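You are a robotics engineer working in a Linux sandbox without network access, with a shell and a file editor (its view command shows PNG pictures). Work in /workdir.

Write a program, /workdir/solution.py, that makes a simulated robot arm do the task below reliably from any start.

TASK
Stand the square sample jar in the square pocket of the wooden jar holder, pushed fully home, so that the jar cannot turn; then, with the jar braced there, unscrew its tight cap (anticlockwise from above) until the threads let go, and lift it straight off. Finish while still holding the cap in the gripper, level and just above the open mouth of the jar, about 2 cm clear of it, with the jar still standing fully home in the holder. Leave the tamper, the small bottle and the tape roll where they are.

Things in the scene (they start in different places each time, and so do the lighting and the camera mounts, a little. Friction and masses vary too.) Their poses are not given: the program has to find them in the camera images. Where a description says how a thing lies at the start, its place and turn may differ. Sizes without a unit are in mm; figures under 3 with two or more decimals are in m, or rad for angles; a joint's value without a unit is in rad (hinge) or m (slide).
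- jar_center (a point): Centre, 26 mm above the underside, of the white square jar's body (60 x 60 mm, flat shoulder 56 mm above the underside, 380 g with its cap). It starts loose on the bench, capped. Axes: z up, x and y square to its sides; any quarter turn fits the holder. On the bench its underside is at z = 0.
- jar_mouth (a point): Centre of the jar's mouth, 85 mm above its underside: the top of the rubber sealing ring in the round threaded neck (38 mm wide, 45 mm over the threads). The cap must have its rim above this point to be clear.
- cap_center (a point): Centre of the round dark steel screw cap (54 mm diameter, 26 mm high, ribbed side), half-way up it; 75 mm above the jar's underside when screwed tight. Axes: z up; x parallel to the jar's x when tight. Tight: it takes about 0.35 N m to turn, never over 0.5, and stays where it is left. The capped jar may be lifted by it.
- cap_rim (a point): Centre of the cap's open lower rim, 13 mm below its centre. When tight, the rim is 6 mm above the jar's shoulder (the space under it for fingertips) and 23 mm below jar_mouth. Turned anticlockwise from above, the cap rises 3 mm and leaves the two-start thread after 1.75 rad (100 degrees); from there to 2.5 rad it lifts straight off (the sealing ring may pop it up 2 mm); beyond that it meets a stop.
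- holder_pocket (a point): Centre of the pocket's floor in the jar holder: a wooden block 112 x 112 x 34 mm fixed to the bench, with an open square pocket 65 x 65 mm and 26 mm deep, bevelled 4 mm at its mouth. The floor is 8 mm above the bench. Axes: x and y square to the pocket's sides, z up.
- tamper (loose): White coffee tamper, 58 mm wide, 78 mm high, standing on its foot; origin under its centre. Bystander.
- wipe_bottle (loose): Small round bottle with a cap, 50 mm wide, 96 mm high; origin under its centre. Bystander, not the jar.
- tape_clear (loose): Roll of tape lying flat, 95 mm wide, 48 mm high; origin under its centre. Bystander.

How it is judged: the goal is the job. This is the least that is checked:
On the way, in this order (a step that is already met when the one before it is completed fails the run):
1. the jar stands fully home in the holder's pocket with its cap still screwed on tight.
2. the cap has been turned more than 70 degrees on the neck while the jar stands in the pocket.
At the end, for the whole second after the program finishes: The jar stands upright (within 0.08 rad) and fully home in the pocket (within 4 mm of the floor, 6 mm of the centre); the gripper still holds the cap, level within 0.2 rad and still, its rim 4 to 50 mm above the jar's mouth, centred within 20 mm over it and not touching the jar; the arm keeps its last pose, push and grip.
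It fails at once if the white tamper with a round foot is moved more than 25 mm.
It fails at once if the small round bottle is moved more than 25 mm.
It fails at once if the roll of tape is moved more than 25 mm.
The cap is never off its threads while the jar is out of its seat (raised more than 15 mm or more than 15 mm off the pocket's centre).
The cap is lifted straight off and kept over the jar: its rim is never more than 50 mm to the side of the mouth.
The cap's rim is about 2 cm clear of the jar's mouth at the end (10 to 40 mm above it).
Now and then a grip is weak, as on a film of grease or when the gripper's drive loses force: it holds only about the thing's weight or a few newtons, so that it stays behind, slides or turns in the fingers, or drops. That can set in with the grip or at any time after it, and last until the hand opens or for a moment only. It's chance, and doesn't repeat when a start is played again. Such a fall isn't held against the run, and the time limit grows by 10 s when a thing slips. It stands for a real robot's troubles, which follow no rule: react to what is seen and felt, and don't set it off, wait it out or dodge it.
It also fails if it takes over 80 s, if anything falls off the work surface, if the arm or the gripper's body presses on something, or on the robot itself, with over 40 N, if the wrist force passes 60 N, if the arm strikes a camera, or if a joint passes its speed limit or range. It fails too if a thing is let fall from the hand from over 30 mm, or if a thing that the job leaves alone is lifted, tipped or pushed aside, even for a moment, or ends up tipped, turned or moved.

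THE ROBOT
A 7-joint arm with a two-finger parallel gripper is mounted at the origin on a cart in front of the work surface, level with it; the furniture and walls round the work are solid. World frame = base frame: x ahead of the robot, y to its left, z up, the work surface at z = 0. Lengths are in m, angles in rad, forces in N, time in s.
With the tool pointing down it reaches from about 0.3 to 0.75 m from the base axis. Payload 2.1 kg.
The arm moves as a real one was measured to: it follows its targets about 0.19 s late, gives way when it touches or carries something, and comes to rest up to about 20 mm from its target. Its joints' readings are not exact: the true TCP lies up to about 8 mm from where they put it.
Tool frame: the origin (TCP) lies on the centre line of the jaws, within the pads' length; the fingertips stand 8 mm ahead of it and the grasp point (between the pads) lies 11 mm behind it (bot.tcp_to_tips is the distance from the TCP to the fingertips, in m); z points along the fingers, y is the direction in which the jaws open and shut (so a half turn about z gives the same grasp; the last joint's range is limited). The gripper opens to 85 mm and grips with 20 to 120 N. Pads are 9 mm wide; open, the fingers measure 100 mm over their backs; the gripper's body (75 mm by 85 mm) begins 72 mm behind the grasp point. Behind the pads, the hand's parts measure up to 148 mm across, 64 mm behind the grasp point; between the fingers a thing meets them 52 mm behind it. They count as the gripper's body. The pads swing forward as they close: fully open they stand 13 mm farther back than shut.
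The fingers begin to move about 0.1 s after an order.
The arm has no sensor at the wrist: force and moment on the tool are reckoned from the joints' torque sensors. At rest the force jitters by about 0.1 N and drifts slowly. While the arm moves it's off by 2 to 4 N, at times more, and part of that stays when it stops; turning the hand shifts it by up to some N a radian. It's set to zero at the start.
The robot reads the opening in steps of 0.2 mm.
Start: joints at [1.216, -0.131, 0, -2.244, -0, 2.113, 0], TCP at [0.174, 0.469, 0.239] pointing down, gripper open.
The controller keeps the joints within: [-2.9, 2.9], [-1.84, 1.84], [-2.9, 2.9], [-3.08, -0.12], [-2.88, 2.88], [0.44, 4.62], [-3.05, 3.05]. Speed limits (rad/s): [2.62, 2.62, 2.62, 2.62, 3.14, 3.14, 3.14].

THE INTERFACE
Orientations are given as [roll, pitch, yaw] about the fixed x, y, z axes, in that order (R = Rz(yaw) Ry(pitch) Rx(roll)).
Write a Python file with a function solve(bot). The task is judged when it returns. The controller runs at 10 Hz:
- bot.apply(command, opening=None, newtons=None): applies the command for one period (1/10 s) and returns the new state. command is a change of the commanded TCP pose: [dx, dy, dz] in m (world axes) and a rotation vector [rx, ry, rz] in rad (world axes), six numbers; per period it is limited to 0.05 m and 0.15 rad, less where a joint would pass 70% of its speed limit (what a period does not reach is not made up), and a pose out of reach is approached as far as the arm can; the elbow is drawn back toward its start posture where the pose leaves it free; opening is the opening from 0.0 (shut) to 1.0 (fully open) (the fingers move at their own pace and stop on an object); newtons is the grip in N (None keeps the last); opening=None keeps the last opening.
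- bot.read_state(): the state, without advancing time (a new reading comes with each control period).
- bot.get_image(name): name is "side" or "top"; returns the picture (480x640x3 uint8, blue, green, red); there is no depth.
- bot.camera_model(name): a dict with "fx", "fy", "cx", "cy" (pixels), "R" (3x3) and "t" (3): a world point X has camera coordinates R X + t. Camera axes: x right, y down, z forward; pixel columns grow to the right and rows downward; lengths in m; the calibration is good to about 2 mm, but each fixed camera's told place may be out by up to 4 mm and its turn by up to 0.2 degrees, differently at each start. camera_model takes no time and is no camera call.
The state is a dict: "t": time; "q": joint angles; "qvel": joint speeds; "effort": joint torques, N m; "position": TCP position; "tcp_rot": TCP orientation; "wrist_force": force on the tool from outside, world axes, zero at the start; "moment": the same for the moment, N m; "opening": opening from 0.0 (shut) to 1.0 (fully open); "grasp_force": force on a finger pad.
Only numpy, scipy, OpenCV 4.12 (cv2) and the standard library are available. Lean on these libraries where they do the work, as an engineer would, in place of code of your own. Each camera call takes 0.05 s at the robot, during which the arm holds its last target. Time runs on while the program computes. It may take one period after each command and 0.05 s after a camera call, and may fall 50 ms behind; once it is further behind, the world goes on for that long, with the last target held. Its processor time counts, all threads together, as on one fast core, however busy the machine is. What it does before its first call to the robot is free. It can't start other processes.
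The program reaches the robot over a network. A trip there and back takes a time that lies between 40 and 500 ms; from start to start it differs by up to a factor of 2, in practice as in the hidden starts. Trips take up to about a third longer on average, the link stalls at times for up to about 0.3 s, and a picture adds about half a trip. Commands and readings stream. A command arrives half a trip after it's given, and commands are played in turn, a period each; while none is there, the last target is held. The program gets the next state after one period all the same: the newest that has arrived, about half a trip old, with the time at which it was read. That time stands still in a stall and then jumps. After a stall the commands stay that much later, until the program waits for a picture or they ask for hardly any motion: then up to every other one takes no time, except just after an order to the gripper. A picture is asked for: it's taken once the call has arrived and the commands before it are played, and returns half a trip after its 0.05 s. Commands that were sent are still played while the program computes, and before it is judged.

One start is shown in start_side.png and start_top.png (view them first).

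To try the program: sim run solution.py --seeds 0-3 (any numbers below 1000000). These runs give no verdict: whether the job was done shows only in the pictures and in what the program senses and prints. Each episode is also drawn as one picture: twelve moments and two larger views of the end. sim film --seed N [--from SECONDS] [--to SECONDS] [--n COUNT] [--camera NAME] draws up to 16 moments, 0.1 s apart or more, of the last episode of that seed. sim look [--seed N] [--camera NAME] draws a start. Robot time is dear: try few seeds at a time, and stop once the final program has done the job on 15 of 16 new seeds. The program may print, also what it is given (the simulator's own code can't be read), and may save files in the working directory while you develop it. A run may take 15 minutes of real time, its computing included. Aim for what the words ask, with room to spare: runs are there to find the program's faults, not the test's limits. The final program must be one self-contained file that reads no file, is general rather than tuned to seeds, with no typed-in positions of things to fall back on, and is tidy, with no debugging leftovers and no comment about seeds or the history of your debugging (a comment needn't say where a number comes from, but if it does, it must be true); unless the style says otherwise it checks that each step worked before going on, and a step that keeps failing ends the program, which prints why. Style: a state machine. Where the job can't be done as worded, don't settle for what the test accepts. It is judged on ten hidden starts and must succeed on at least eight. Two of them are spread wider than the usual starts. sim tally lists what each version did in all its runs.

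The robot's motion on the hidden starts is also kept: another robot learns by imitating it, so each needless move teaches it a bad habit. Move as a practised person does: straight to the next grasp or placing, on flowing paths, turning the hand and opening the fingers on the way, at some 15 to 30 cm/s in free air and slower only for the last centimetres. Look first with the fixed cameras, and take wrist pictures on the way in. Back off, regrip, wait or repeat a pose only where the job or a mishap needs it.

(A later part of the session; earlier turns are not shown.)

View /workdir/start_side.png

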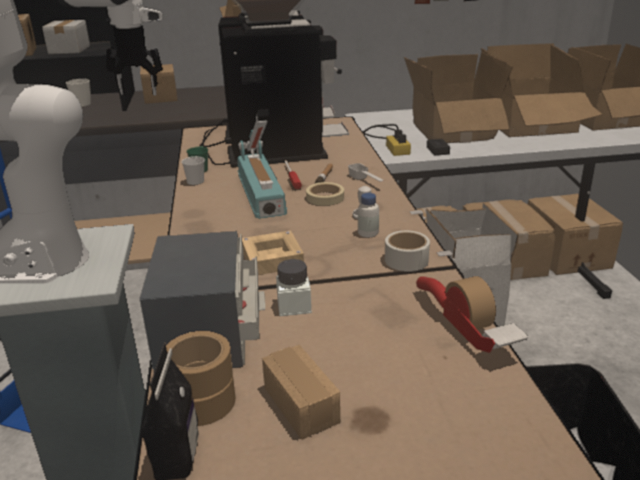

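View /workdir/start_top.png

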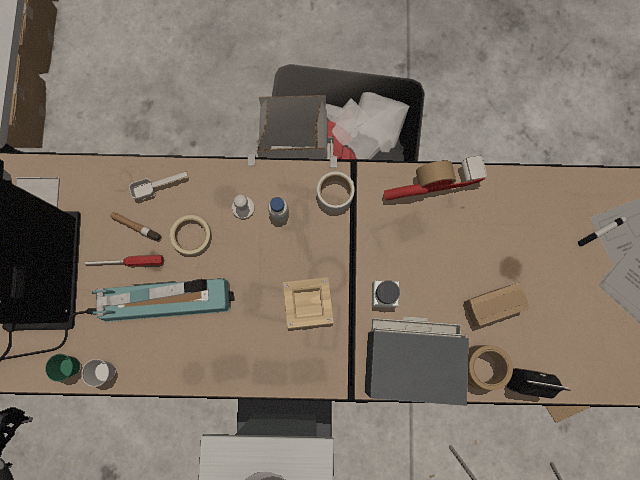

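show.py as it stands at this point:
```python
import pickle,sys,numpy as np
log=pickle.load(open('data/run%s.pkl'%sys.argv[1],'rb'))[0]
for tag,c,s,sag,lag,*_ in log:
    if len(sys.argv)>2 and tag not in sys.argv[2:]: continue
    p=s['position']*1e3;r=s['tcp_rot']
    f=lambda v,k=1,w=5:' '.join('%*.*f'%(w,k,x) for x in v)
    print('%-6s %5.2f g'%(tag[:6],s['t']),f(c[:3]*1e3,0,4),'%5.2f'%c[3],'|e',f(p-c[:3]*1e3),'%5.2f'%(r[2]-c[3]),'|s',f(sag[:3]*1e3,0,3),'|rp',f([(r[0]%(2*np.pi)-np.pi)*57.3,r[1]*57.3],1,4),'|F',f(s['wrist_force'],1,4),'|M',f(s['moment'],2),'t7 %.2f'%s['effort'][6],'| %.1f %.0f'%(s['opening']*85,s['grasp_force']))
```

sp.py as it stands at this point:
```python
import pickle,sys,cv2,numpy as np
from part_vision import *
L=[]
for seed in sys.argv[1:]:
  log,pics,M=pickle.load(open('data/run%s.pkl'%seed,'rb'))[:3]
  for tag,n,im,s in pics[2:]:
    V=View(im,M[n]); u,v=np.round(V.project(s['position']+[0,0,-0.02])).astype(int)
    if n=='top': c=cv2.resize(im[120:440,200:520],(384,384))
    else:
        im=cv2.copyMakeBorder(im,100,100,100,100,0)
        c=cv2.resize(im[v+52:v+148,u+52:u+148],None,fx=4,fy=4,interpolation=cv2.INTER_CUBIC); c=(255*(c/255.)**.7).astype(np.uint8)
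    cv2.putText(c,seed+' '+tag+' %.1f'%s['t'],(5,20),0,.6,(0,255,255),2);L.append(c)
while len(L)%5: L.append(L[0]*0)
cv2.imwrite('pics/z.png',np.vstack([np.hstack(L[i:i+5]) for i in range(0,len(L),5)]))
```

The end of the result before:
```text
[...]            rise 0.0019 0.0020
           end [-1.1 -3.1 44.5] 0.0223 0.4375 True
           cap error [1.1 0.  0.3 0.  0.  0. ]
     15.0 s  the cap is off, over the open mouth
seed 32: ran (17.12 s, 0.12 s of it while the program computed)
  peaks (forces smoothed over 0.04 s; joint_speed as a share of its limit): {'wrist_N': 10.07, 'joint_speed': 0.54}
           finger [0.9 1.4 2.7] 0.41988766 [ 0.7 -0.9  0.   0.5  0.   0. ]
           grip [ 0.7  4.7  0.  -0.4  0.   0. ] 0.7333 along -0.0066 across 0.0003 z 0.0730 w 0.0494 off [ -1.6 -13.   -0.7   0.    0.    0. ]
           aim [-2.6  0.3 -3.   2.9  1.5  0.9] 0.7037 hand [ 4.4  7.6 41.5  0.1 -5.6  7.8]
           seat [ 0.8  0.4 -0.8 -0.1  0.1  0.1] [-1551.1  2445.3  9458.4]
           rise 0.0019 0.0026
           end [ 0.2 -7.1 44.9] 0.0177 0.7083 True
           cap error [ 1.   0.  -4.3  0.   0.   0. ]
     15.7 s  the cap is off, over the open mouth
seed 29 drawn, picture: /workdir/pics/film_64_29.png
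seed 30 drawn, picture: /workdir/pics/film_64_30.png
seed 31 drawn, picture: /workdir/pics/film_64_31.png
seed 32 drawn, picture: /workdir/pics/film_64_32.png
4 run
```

```bash
cd /workdir && python3 - <<'P'
import pickle,numpy as np,cv2
im=np.full((4*220,1500,3),255,np.uint8)
for r,seed in enumerate((29,30,31,32)):
    log=pickle.load(open('data/run%s.pkl'%seed,'rb'))[0]
    t=np.array([l[2]['t'] for l in log]);P=np.array([l[2]['position'] for l in log]);qv=np.array([l[2]['qvel'] for l in log])
    k=np.r_[True,np.diff(t)>0.02];t,P,qv=t[k],P[k],qv[k];tags=[l[0] for l,kk in zip(log,k) if kk]
    v=np.linalg.norm(np.diff(P,axis=0),axis=1)/np.diff(t)
    i=np.unravel_index(abs(qv).argmax(),qv.shape)
    print(seed,'lever %.0f'%(1e3*np.linalg.norm(P[:,:2]-[.487,.113],axis=1).min()),'vmax %.2f'%v.max(),'len %.2f'%(v@np.diff(t)),'max qvel',i[1],tags[i[0]],qv[i].round(2))
    y0=r*220+200
    cv2.polylines(im,[np.c_[t[1:]*90,y0-v*500].astype(np.int32)],False,(200,0,0),2); cv2.polylines(im,[np.c_[t*90,y0-abs(qv[:,6])*100].astype(np.int32)],False,(0,140,0),1)
    cv2.line(im,(0,y0),(1500,y0),(0,0,0))
    for j in range(len(t)):
        if j==0 or tags[j]!=tags[j-1]: cv2.putText(im,tags[j],(int(t[j]*90),y0+15),0,.45,(0,0,200))
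cv2.imwrite('pics/z.png',im)
P
```

View /workdir/pics/z.png

```text
29 lever 147 vmax 0.30 len 1.55 max qvel 6 unscrew -1.3
30 lever 143 vmax 0.30 len 1.40 max qvel 6 unscrew -1.3
31 lever 138 vmax 0.30 len 1.29 max qvel 6 unscrew -1.26
32 lever 140 vmax 0.29 len 1.29 max qvel 6 carry 1.69
```

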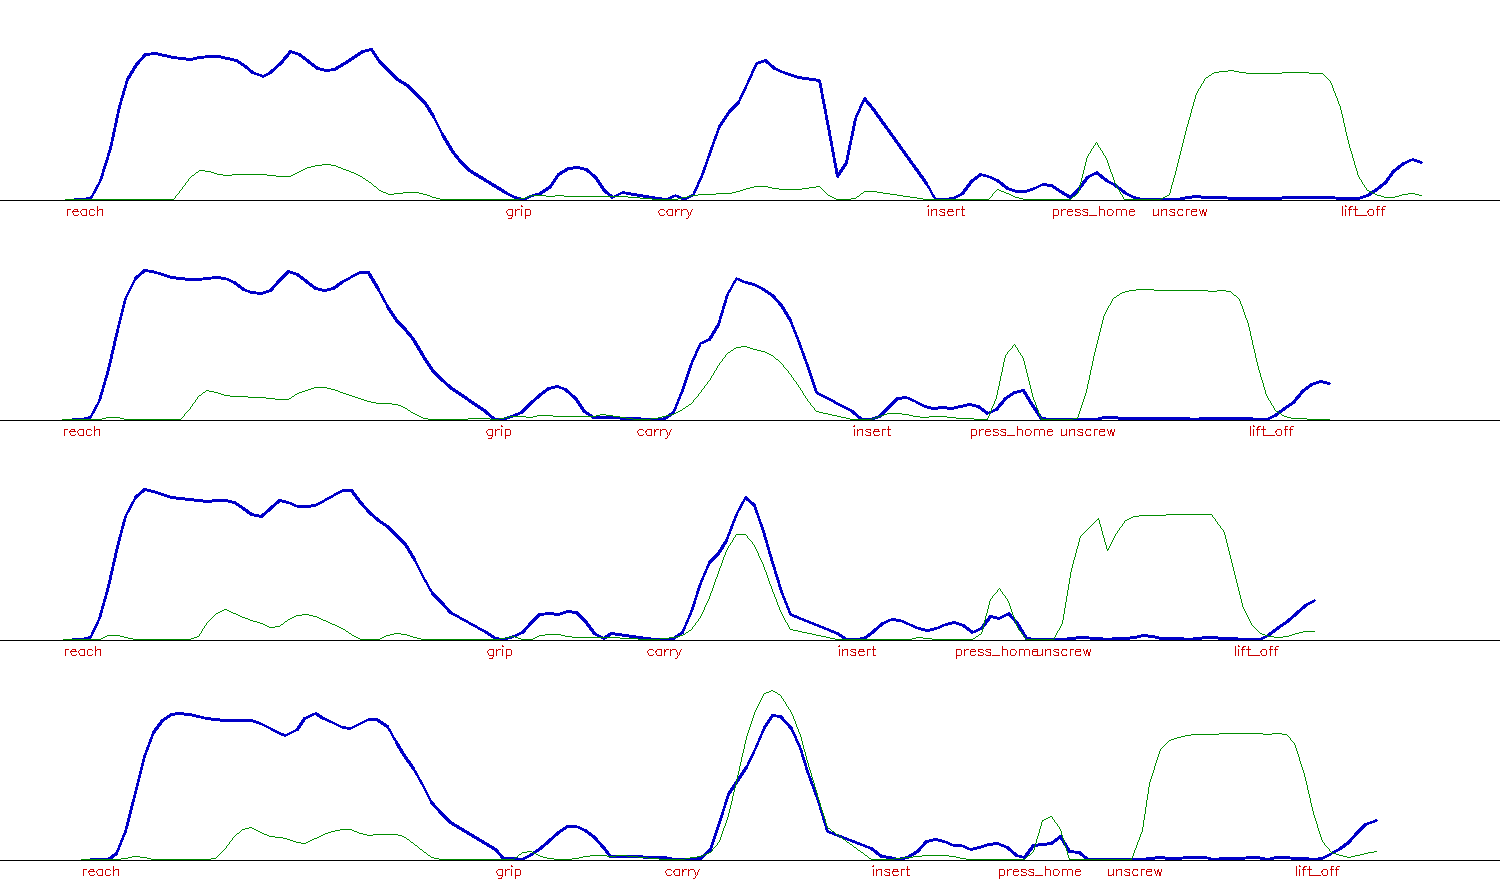

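```bash
cd /workdir && sim run solution.py --seeds 100-107 | grep -v printed:
```

```text
seed 100: ran (16.65 s, 0.1 s of it while the program computed)
  peaks (forces smoothed over 0.04 s; joint_speed as a share of its limit): {'wrist_N': 6.2, 'joint_speed': 0.42}
     15.3 s  the cap is off, over the open mouth
seed 101: ran (18.41 s, 0.11 s of it while the program computed)
  peaks (forces smoothed over 0.04 s; joint_speed as a share of its limit): {'wrist_N': 9.86, 'joint_speed': 0.4}
     17.0 s  the cap is off, over the open mouth
seed 102: ran (16.91 s, 0.11 s of it while the program computed)
  peaks (forces smoothed over 0.04 s; joint_speed as a share of its limit): {'wrist_N': 6.67, 'joint_speed': 0.42}
     15.5 s  the cap is off, over the open mouth
seed 103: ran (17.72 s, 0.12 s of it while the program computed)
  peaks (forces smoothed over 0.04 s; joint_speed as a share of its limit): {'wrist_N': 8.04, 'joint_speed': 0.42}
     16.3 s  the cap is off, over the open mouth
seed 104: ran (16.37 s, 0.12 s of it while the program computed)
  peaks (forces smoothed over 0.04 s; joint_speed as a share of its limit): {'wrist_N': 7.96, 'joint_speed': 0.41}
     15.0 s  the cap is off, over the open mouth
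seed 105: ran (16.9 s, 0.11 s of it while the program computed)
  peaks (forces smoothed over 0.04 s; joint_speed as a share of its limit): {'wrist_N': 8.22, 'joint_speed': 0.43}
     15.5 s  the cap is off, over the open mouth
seed 106: ran (19.14 s, 0.12 s of it while the program computed)
  peaks (forces smoothed over 0.04 s; joint_speed as a share of its limit): {'wrist_N': 8.59, 'joint_speed': 0.54}
     17.7 s  the cap is off, over the open mouth
seed 107: ran (16.8 s, 0.12 s of it while the program computed)
  peaks (forces smoothed over 0.04 s; joint_speed as a share of its limit): {'wrist_N': 8.28, 'joint_speed': 0.42}
     15.4 s  the cap is off, over the open mouth
seed 100 drawn, picture: /workdir/pics/film_72_100.png
seed 101 drawn, picture: /workdir/pics/film_72_101.png
seed 102 drawn, picture: /workdir/pics/film_72_102.png
seed 103 drawn, picture: /workdir/pics/film_72_103.png
seed 104 drawn, picture: /workdir/pics/film_72_104.png
seed 105 drawn, picture: /workdir/pics/film_72_105.png
seed 106 drawn, picture: /workdir/pics/film_72_106.png
seed 107 drawn, picture: /workdir/pics/film_72_107.png
8 run
```

```bash
cd /workdir && sim run solution.py --seeds 108-115 | grep -v -e printed: -e drawn; python3 - <<'P'
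import cv2,glob,numpy as np
L=[]
for s in range(100,116):
    f=sorted(glob.glob('/workdir/pics/film_*_%d.png'%s))[-1]; im=cv2.imread(f)
    c=cv2.resize(im[675+130:675+310,600+200:600+400],None,fx=2.4,fy=2.4,interpolation=cv2.INTER_CUBIC); c=(255*(c/255.)**.75).astype(np.uint8)
    cv2.putText(c,str(s),(5,22),0,.7,(0,255,255),2);L.append(c)
cv2.imwrite('/workdir/pics/z.png',np.vstack([np.hstack(L[i:i+4]) for i in range(0,16,4)]))
P
sim tally | tail -22
```

View /workdir/pics/z.png

```text
seed 108: ran (27.04 s, 0.25 s of it while the program computed)
  peaks (forces smoothed over 0.04 s; joint_speed as a share of its limit): {'wrist_N': 10.2, 'joint_speed': 0.42}
      9.8 s  the jar hangs low or askew
     25.7 s  the cap is off, over the open mouth
seed 109: ran (17.0 s, 0.12 s of it while the program computed)
  peaks (forces smoothed over 0.04 s; joint_speed as a share of its limit): {'wrist_N': 8.13, 'joint_speed': 0.41}
     15.6 s  the cap is off, over the open mouth
seed 110: ran (16.57 s, 0.12 s of it while the program computed)
  peaks (forces smoothed over 0.04 s; joint_speed as a share of its limit): {'wrist_N': 9.69, 'joint_speed': 0.4}
     15.2 s  the cap is off, over the open mouth
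seed 111: ran (18.07 s, 0.12 s of it while the program computed)
  peaks (forces smoothed over 0.04 s; joint_speed as a share of its limit): {'wrist_N': 7.72, 'joint_speed': 0.42}
     16.6 s  the cap is off, over the open mouth
seed 112: ran (16.07 s, 0.11 s of it while the program computed)
  peaks (forces smoothed over 0.04 s; joint_speed as a share of its limit): {'wrist_N': 7.65, 'joint_speed': 0.46}
     14.7 s  the cap is off, over the open mouth
seed 113: ran (16.7 s, 0.12 s of it while the program computed)
  peaks (forces smoothed over 0.04 s; joint_speed as a share of its limit): {'wrist_N': 8.04, 'joint_speed': 0.41}
     15.3 s  the cap is off, over the open mouth
seed 114: ran (16.54 s, 0.13 s of it while the program computed)
  peaks (forces smoothed over 0.04 s; joint_speed as a share of its limit): {'wrist_N': 6.68, 'joint_speed': 0.42}
     15.2 s  the cap is off, over the open mouth
seed 115: ran (16.5 s, 0.11 s of it while the program computed)
  peaks (forces smoothed over 0.04 s; joint_speed as a share of its limit): {'wrist_N': 9.61, 'joint_speed': 0.55}
     15.1 s  the cap is off, over the open mouth
8 run
versions 1-14: 50 runs
version 15, dbg.py: 1 runs, on seeds 22; peak wrist force 9 N, highest fall 0 mm, largest shift of a thing to be left alone 0 mm
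version 16, dbg.py: 1 runs, on seeds 23; peak wrist force 10 N, highest fall 42 mm, largest shift of a thing to be left alone 0 mm
version 17, dbg.py: 1 runs, on seeds 24; peak wrist force 17 N, highest fall 22 mm, largest shift of a thing to be left alone 0 mm
version 18, dbg.py: 1 runs, on seeds 23; peak wrist force 61 N, highest fall 14 mm, largest shift of a thing to be left alone 0 mm
version 19, dbg.py: 1 runs, on seeds 23; peak wrist force 14 N, highest fall 14 mm, largest shift of a thing to be left alone 0 mm
version 20, dbg.py: 1 runs, on seeds 25; peak wrist force 13 N, highest fall 7 mm, largest shift of a thing to be left alone 0 mm
version 21, dbg.py: 1 runs, on seeds 26; peak wrist force 9 N, highest fall 0 mm, largest shift of a thing to be left alone 0 mm
version 22, dbg.py: 1 runs, on seeds 27; peak wrist force 10 N, highest fall 0 mm, largest shift of a thing to be left alone 0 mm
version 23, dbg.py: 1 runs, on seeds 28; peak wrist force 9 N, highest fall 0 mm, largest shift of a thing to be left alone 0 mm
version 24, dbg.py: 1 runs, on seeds 25; peak wrist force 12 N, highest fall 18 mm, largest shift of a thing to be left alone 0 mm
version 25, dbg.py: 4 runs, on seeds 29-32; peak wrist force 10 N, highest fall 0 mm, largest shift of a thing to be left alone 0 mm
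version 26, solution.py as it stands: 16 runs, on seeds 100-115; peak wrist force 10 N, highest fall 0 mm, largest shift of a thing to be left alone 0 mm
```

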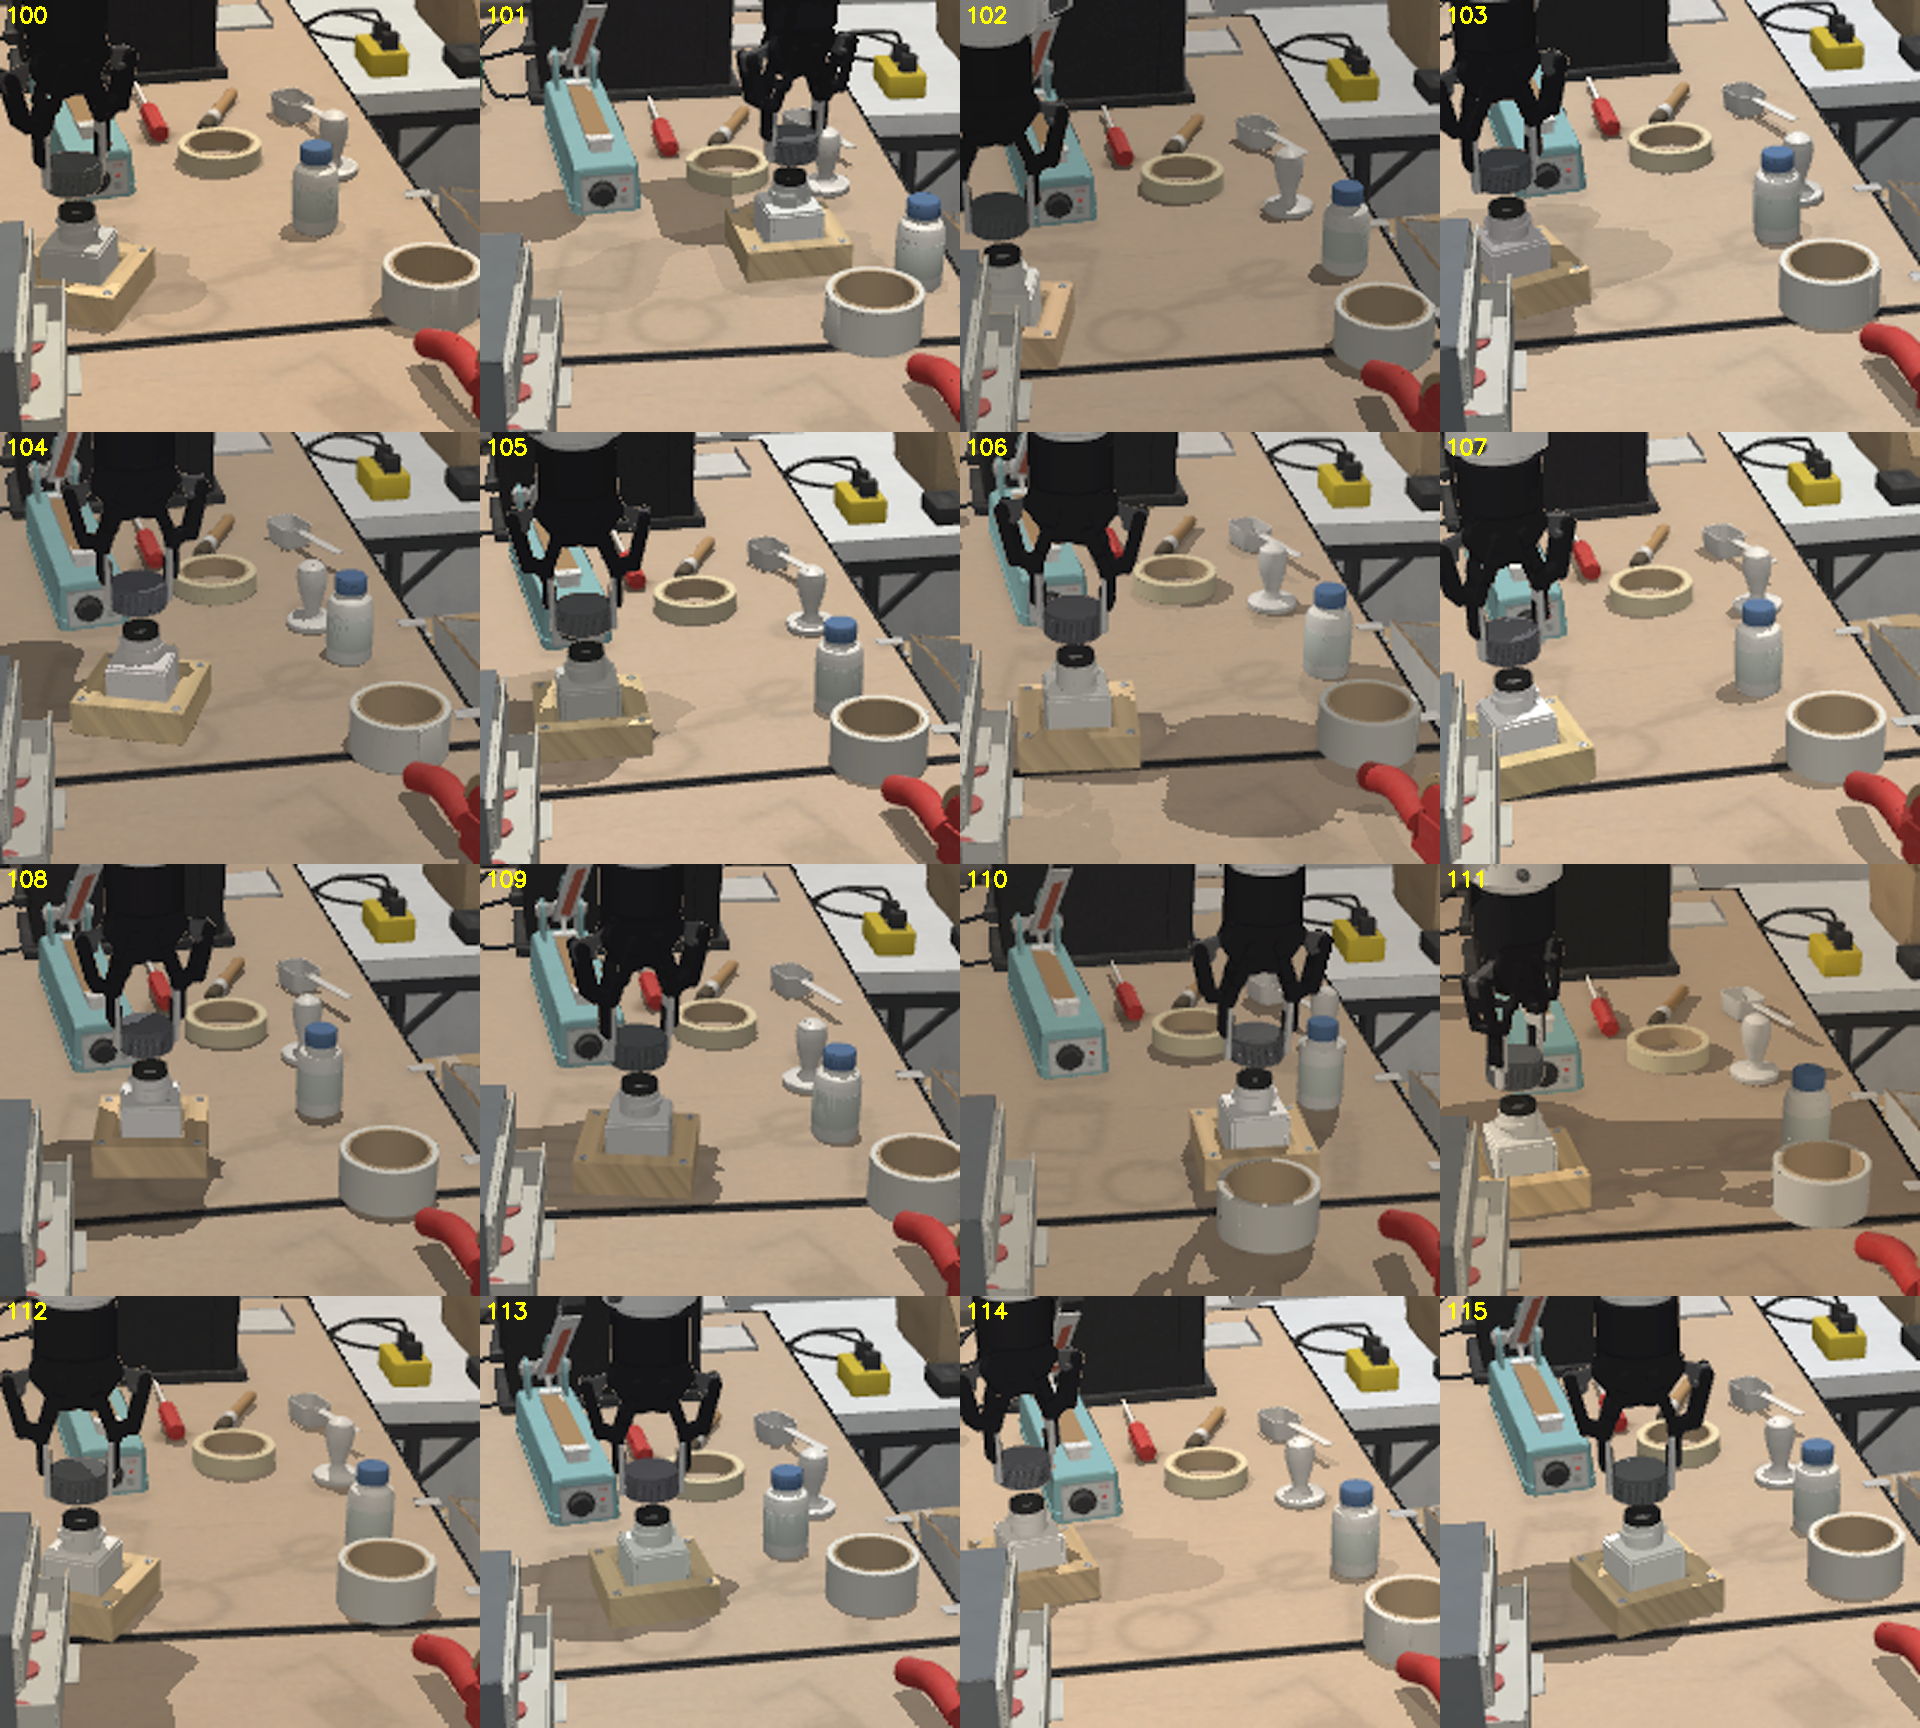

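```bash
cd /workdir && sim film --seed 108 --from 7.4 --to 10.0 --n 4 --camera side && python3 - <<'P'
import cv2,glob,os
f=max(glob.glob('/workdir/pics/part_*_108.png'),key=os.path.getmtime); im=cv2.imread(f); print(im.shape)
cv2.imwrite('/workdir/pics/z.png',cv2.resize(im,None,fx=1.6,fy=1.6,interpolation=cv2.INTER_CUBIC))
P
grep -n -E "open\(|pickle|import " solution.py; wc -l solution.py
```

View /workdir/pics/z.png

```text
picture: /workdir/pics/part_1_108.png
(900, 1200, 3)
6:from collections import Counter, deque
8:import cv2
9:import numpy as np
10:from scipy.interpolate import CubicHermiteSpline
11:from scipy.ndimage import map_coordinates
12:from scipy.optimize import least_squares
13:from scipy.spatial.transform import Rotation
291:def mouth_is_open(side, jar):
826:        is_open = mouth_is_open(side, self.home)
1018 solution.py
```

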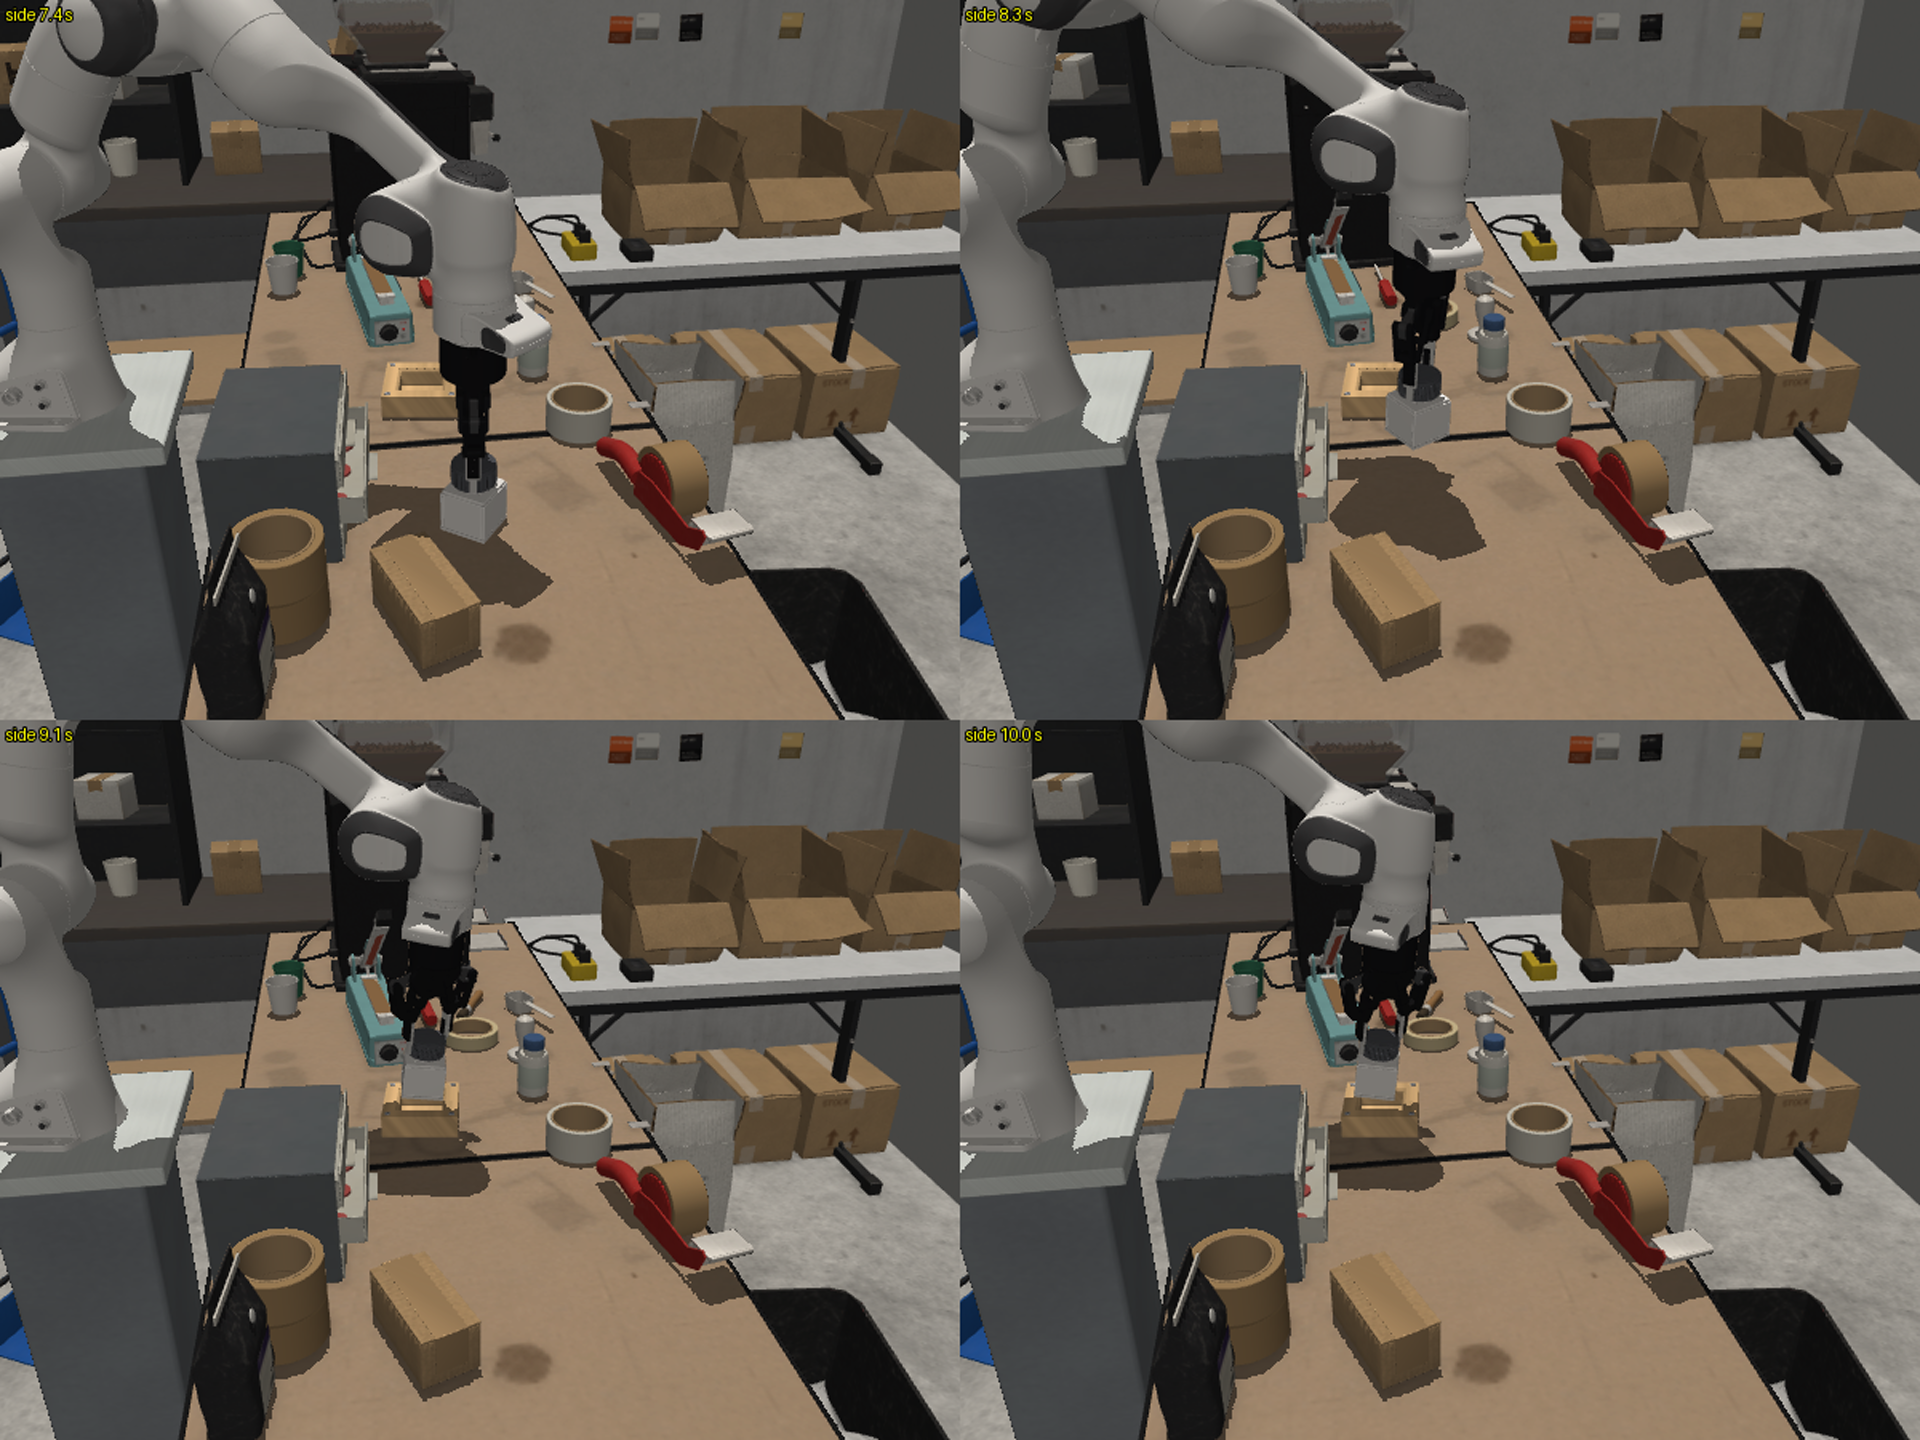

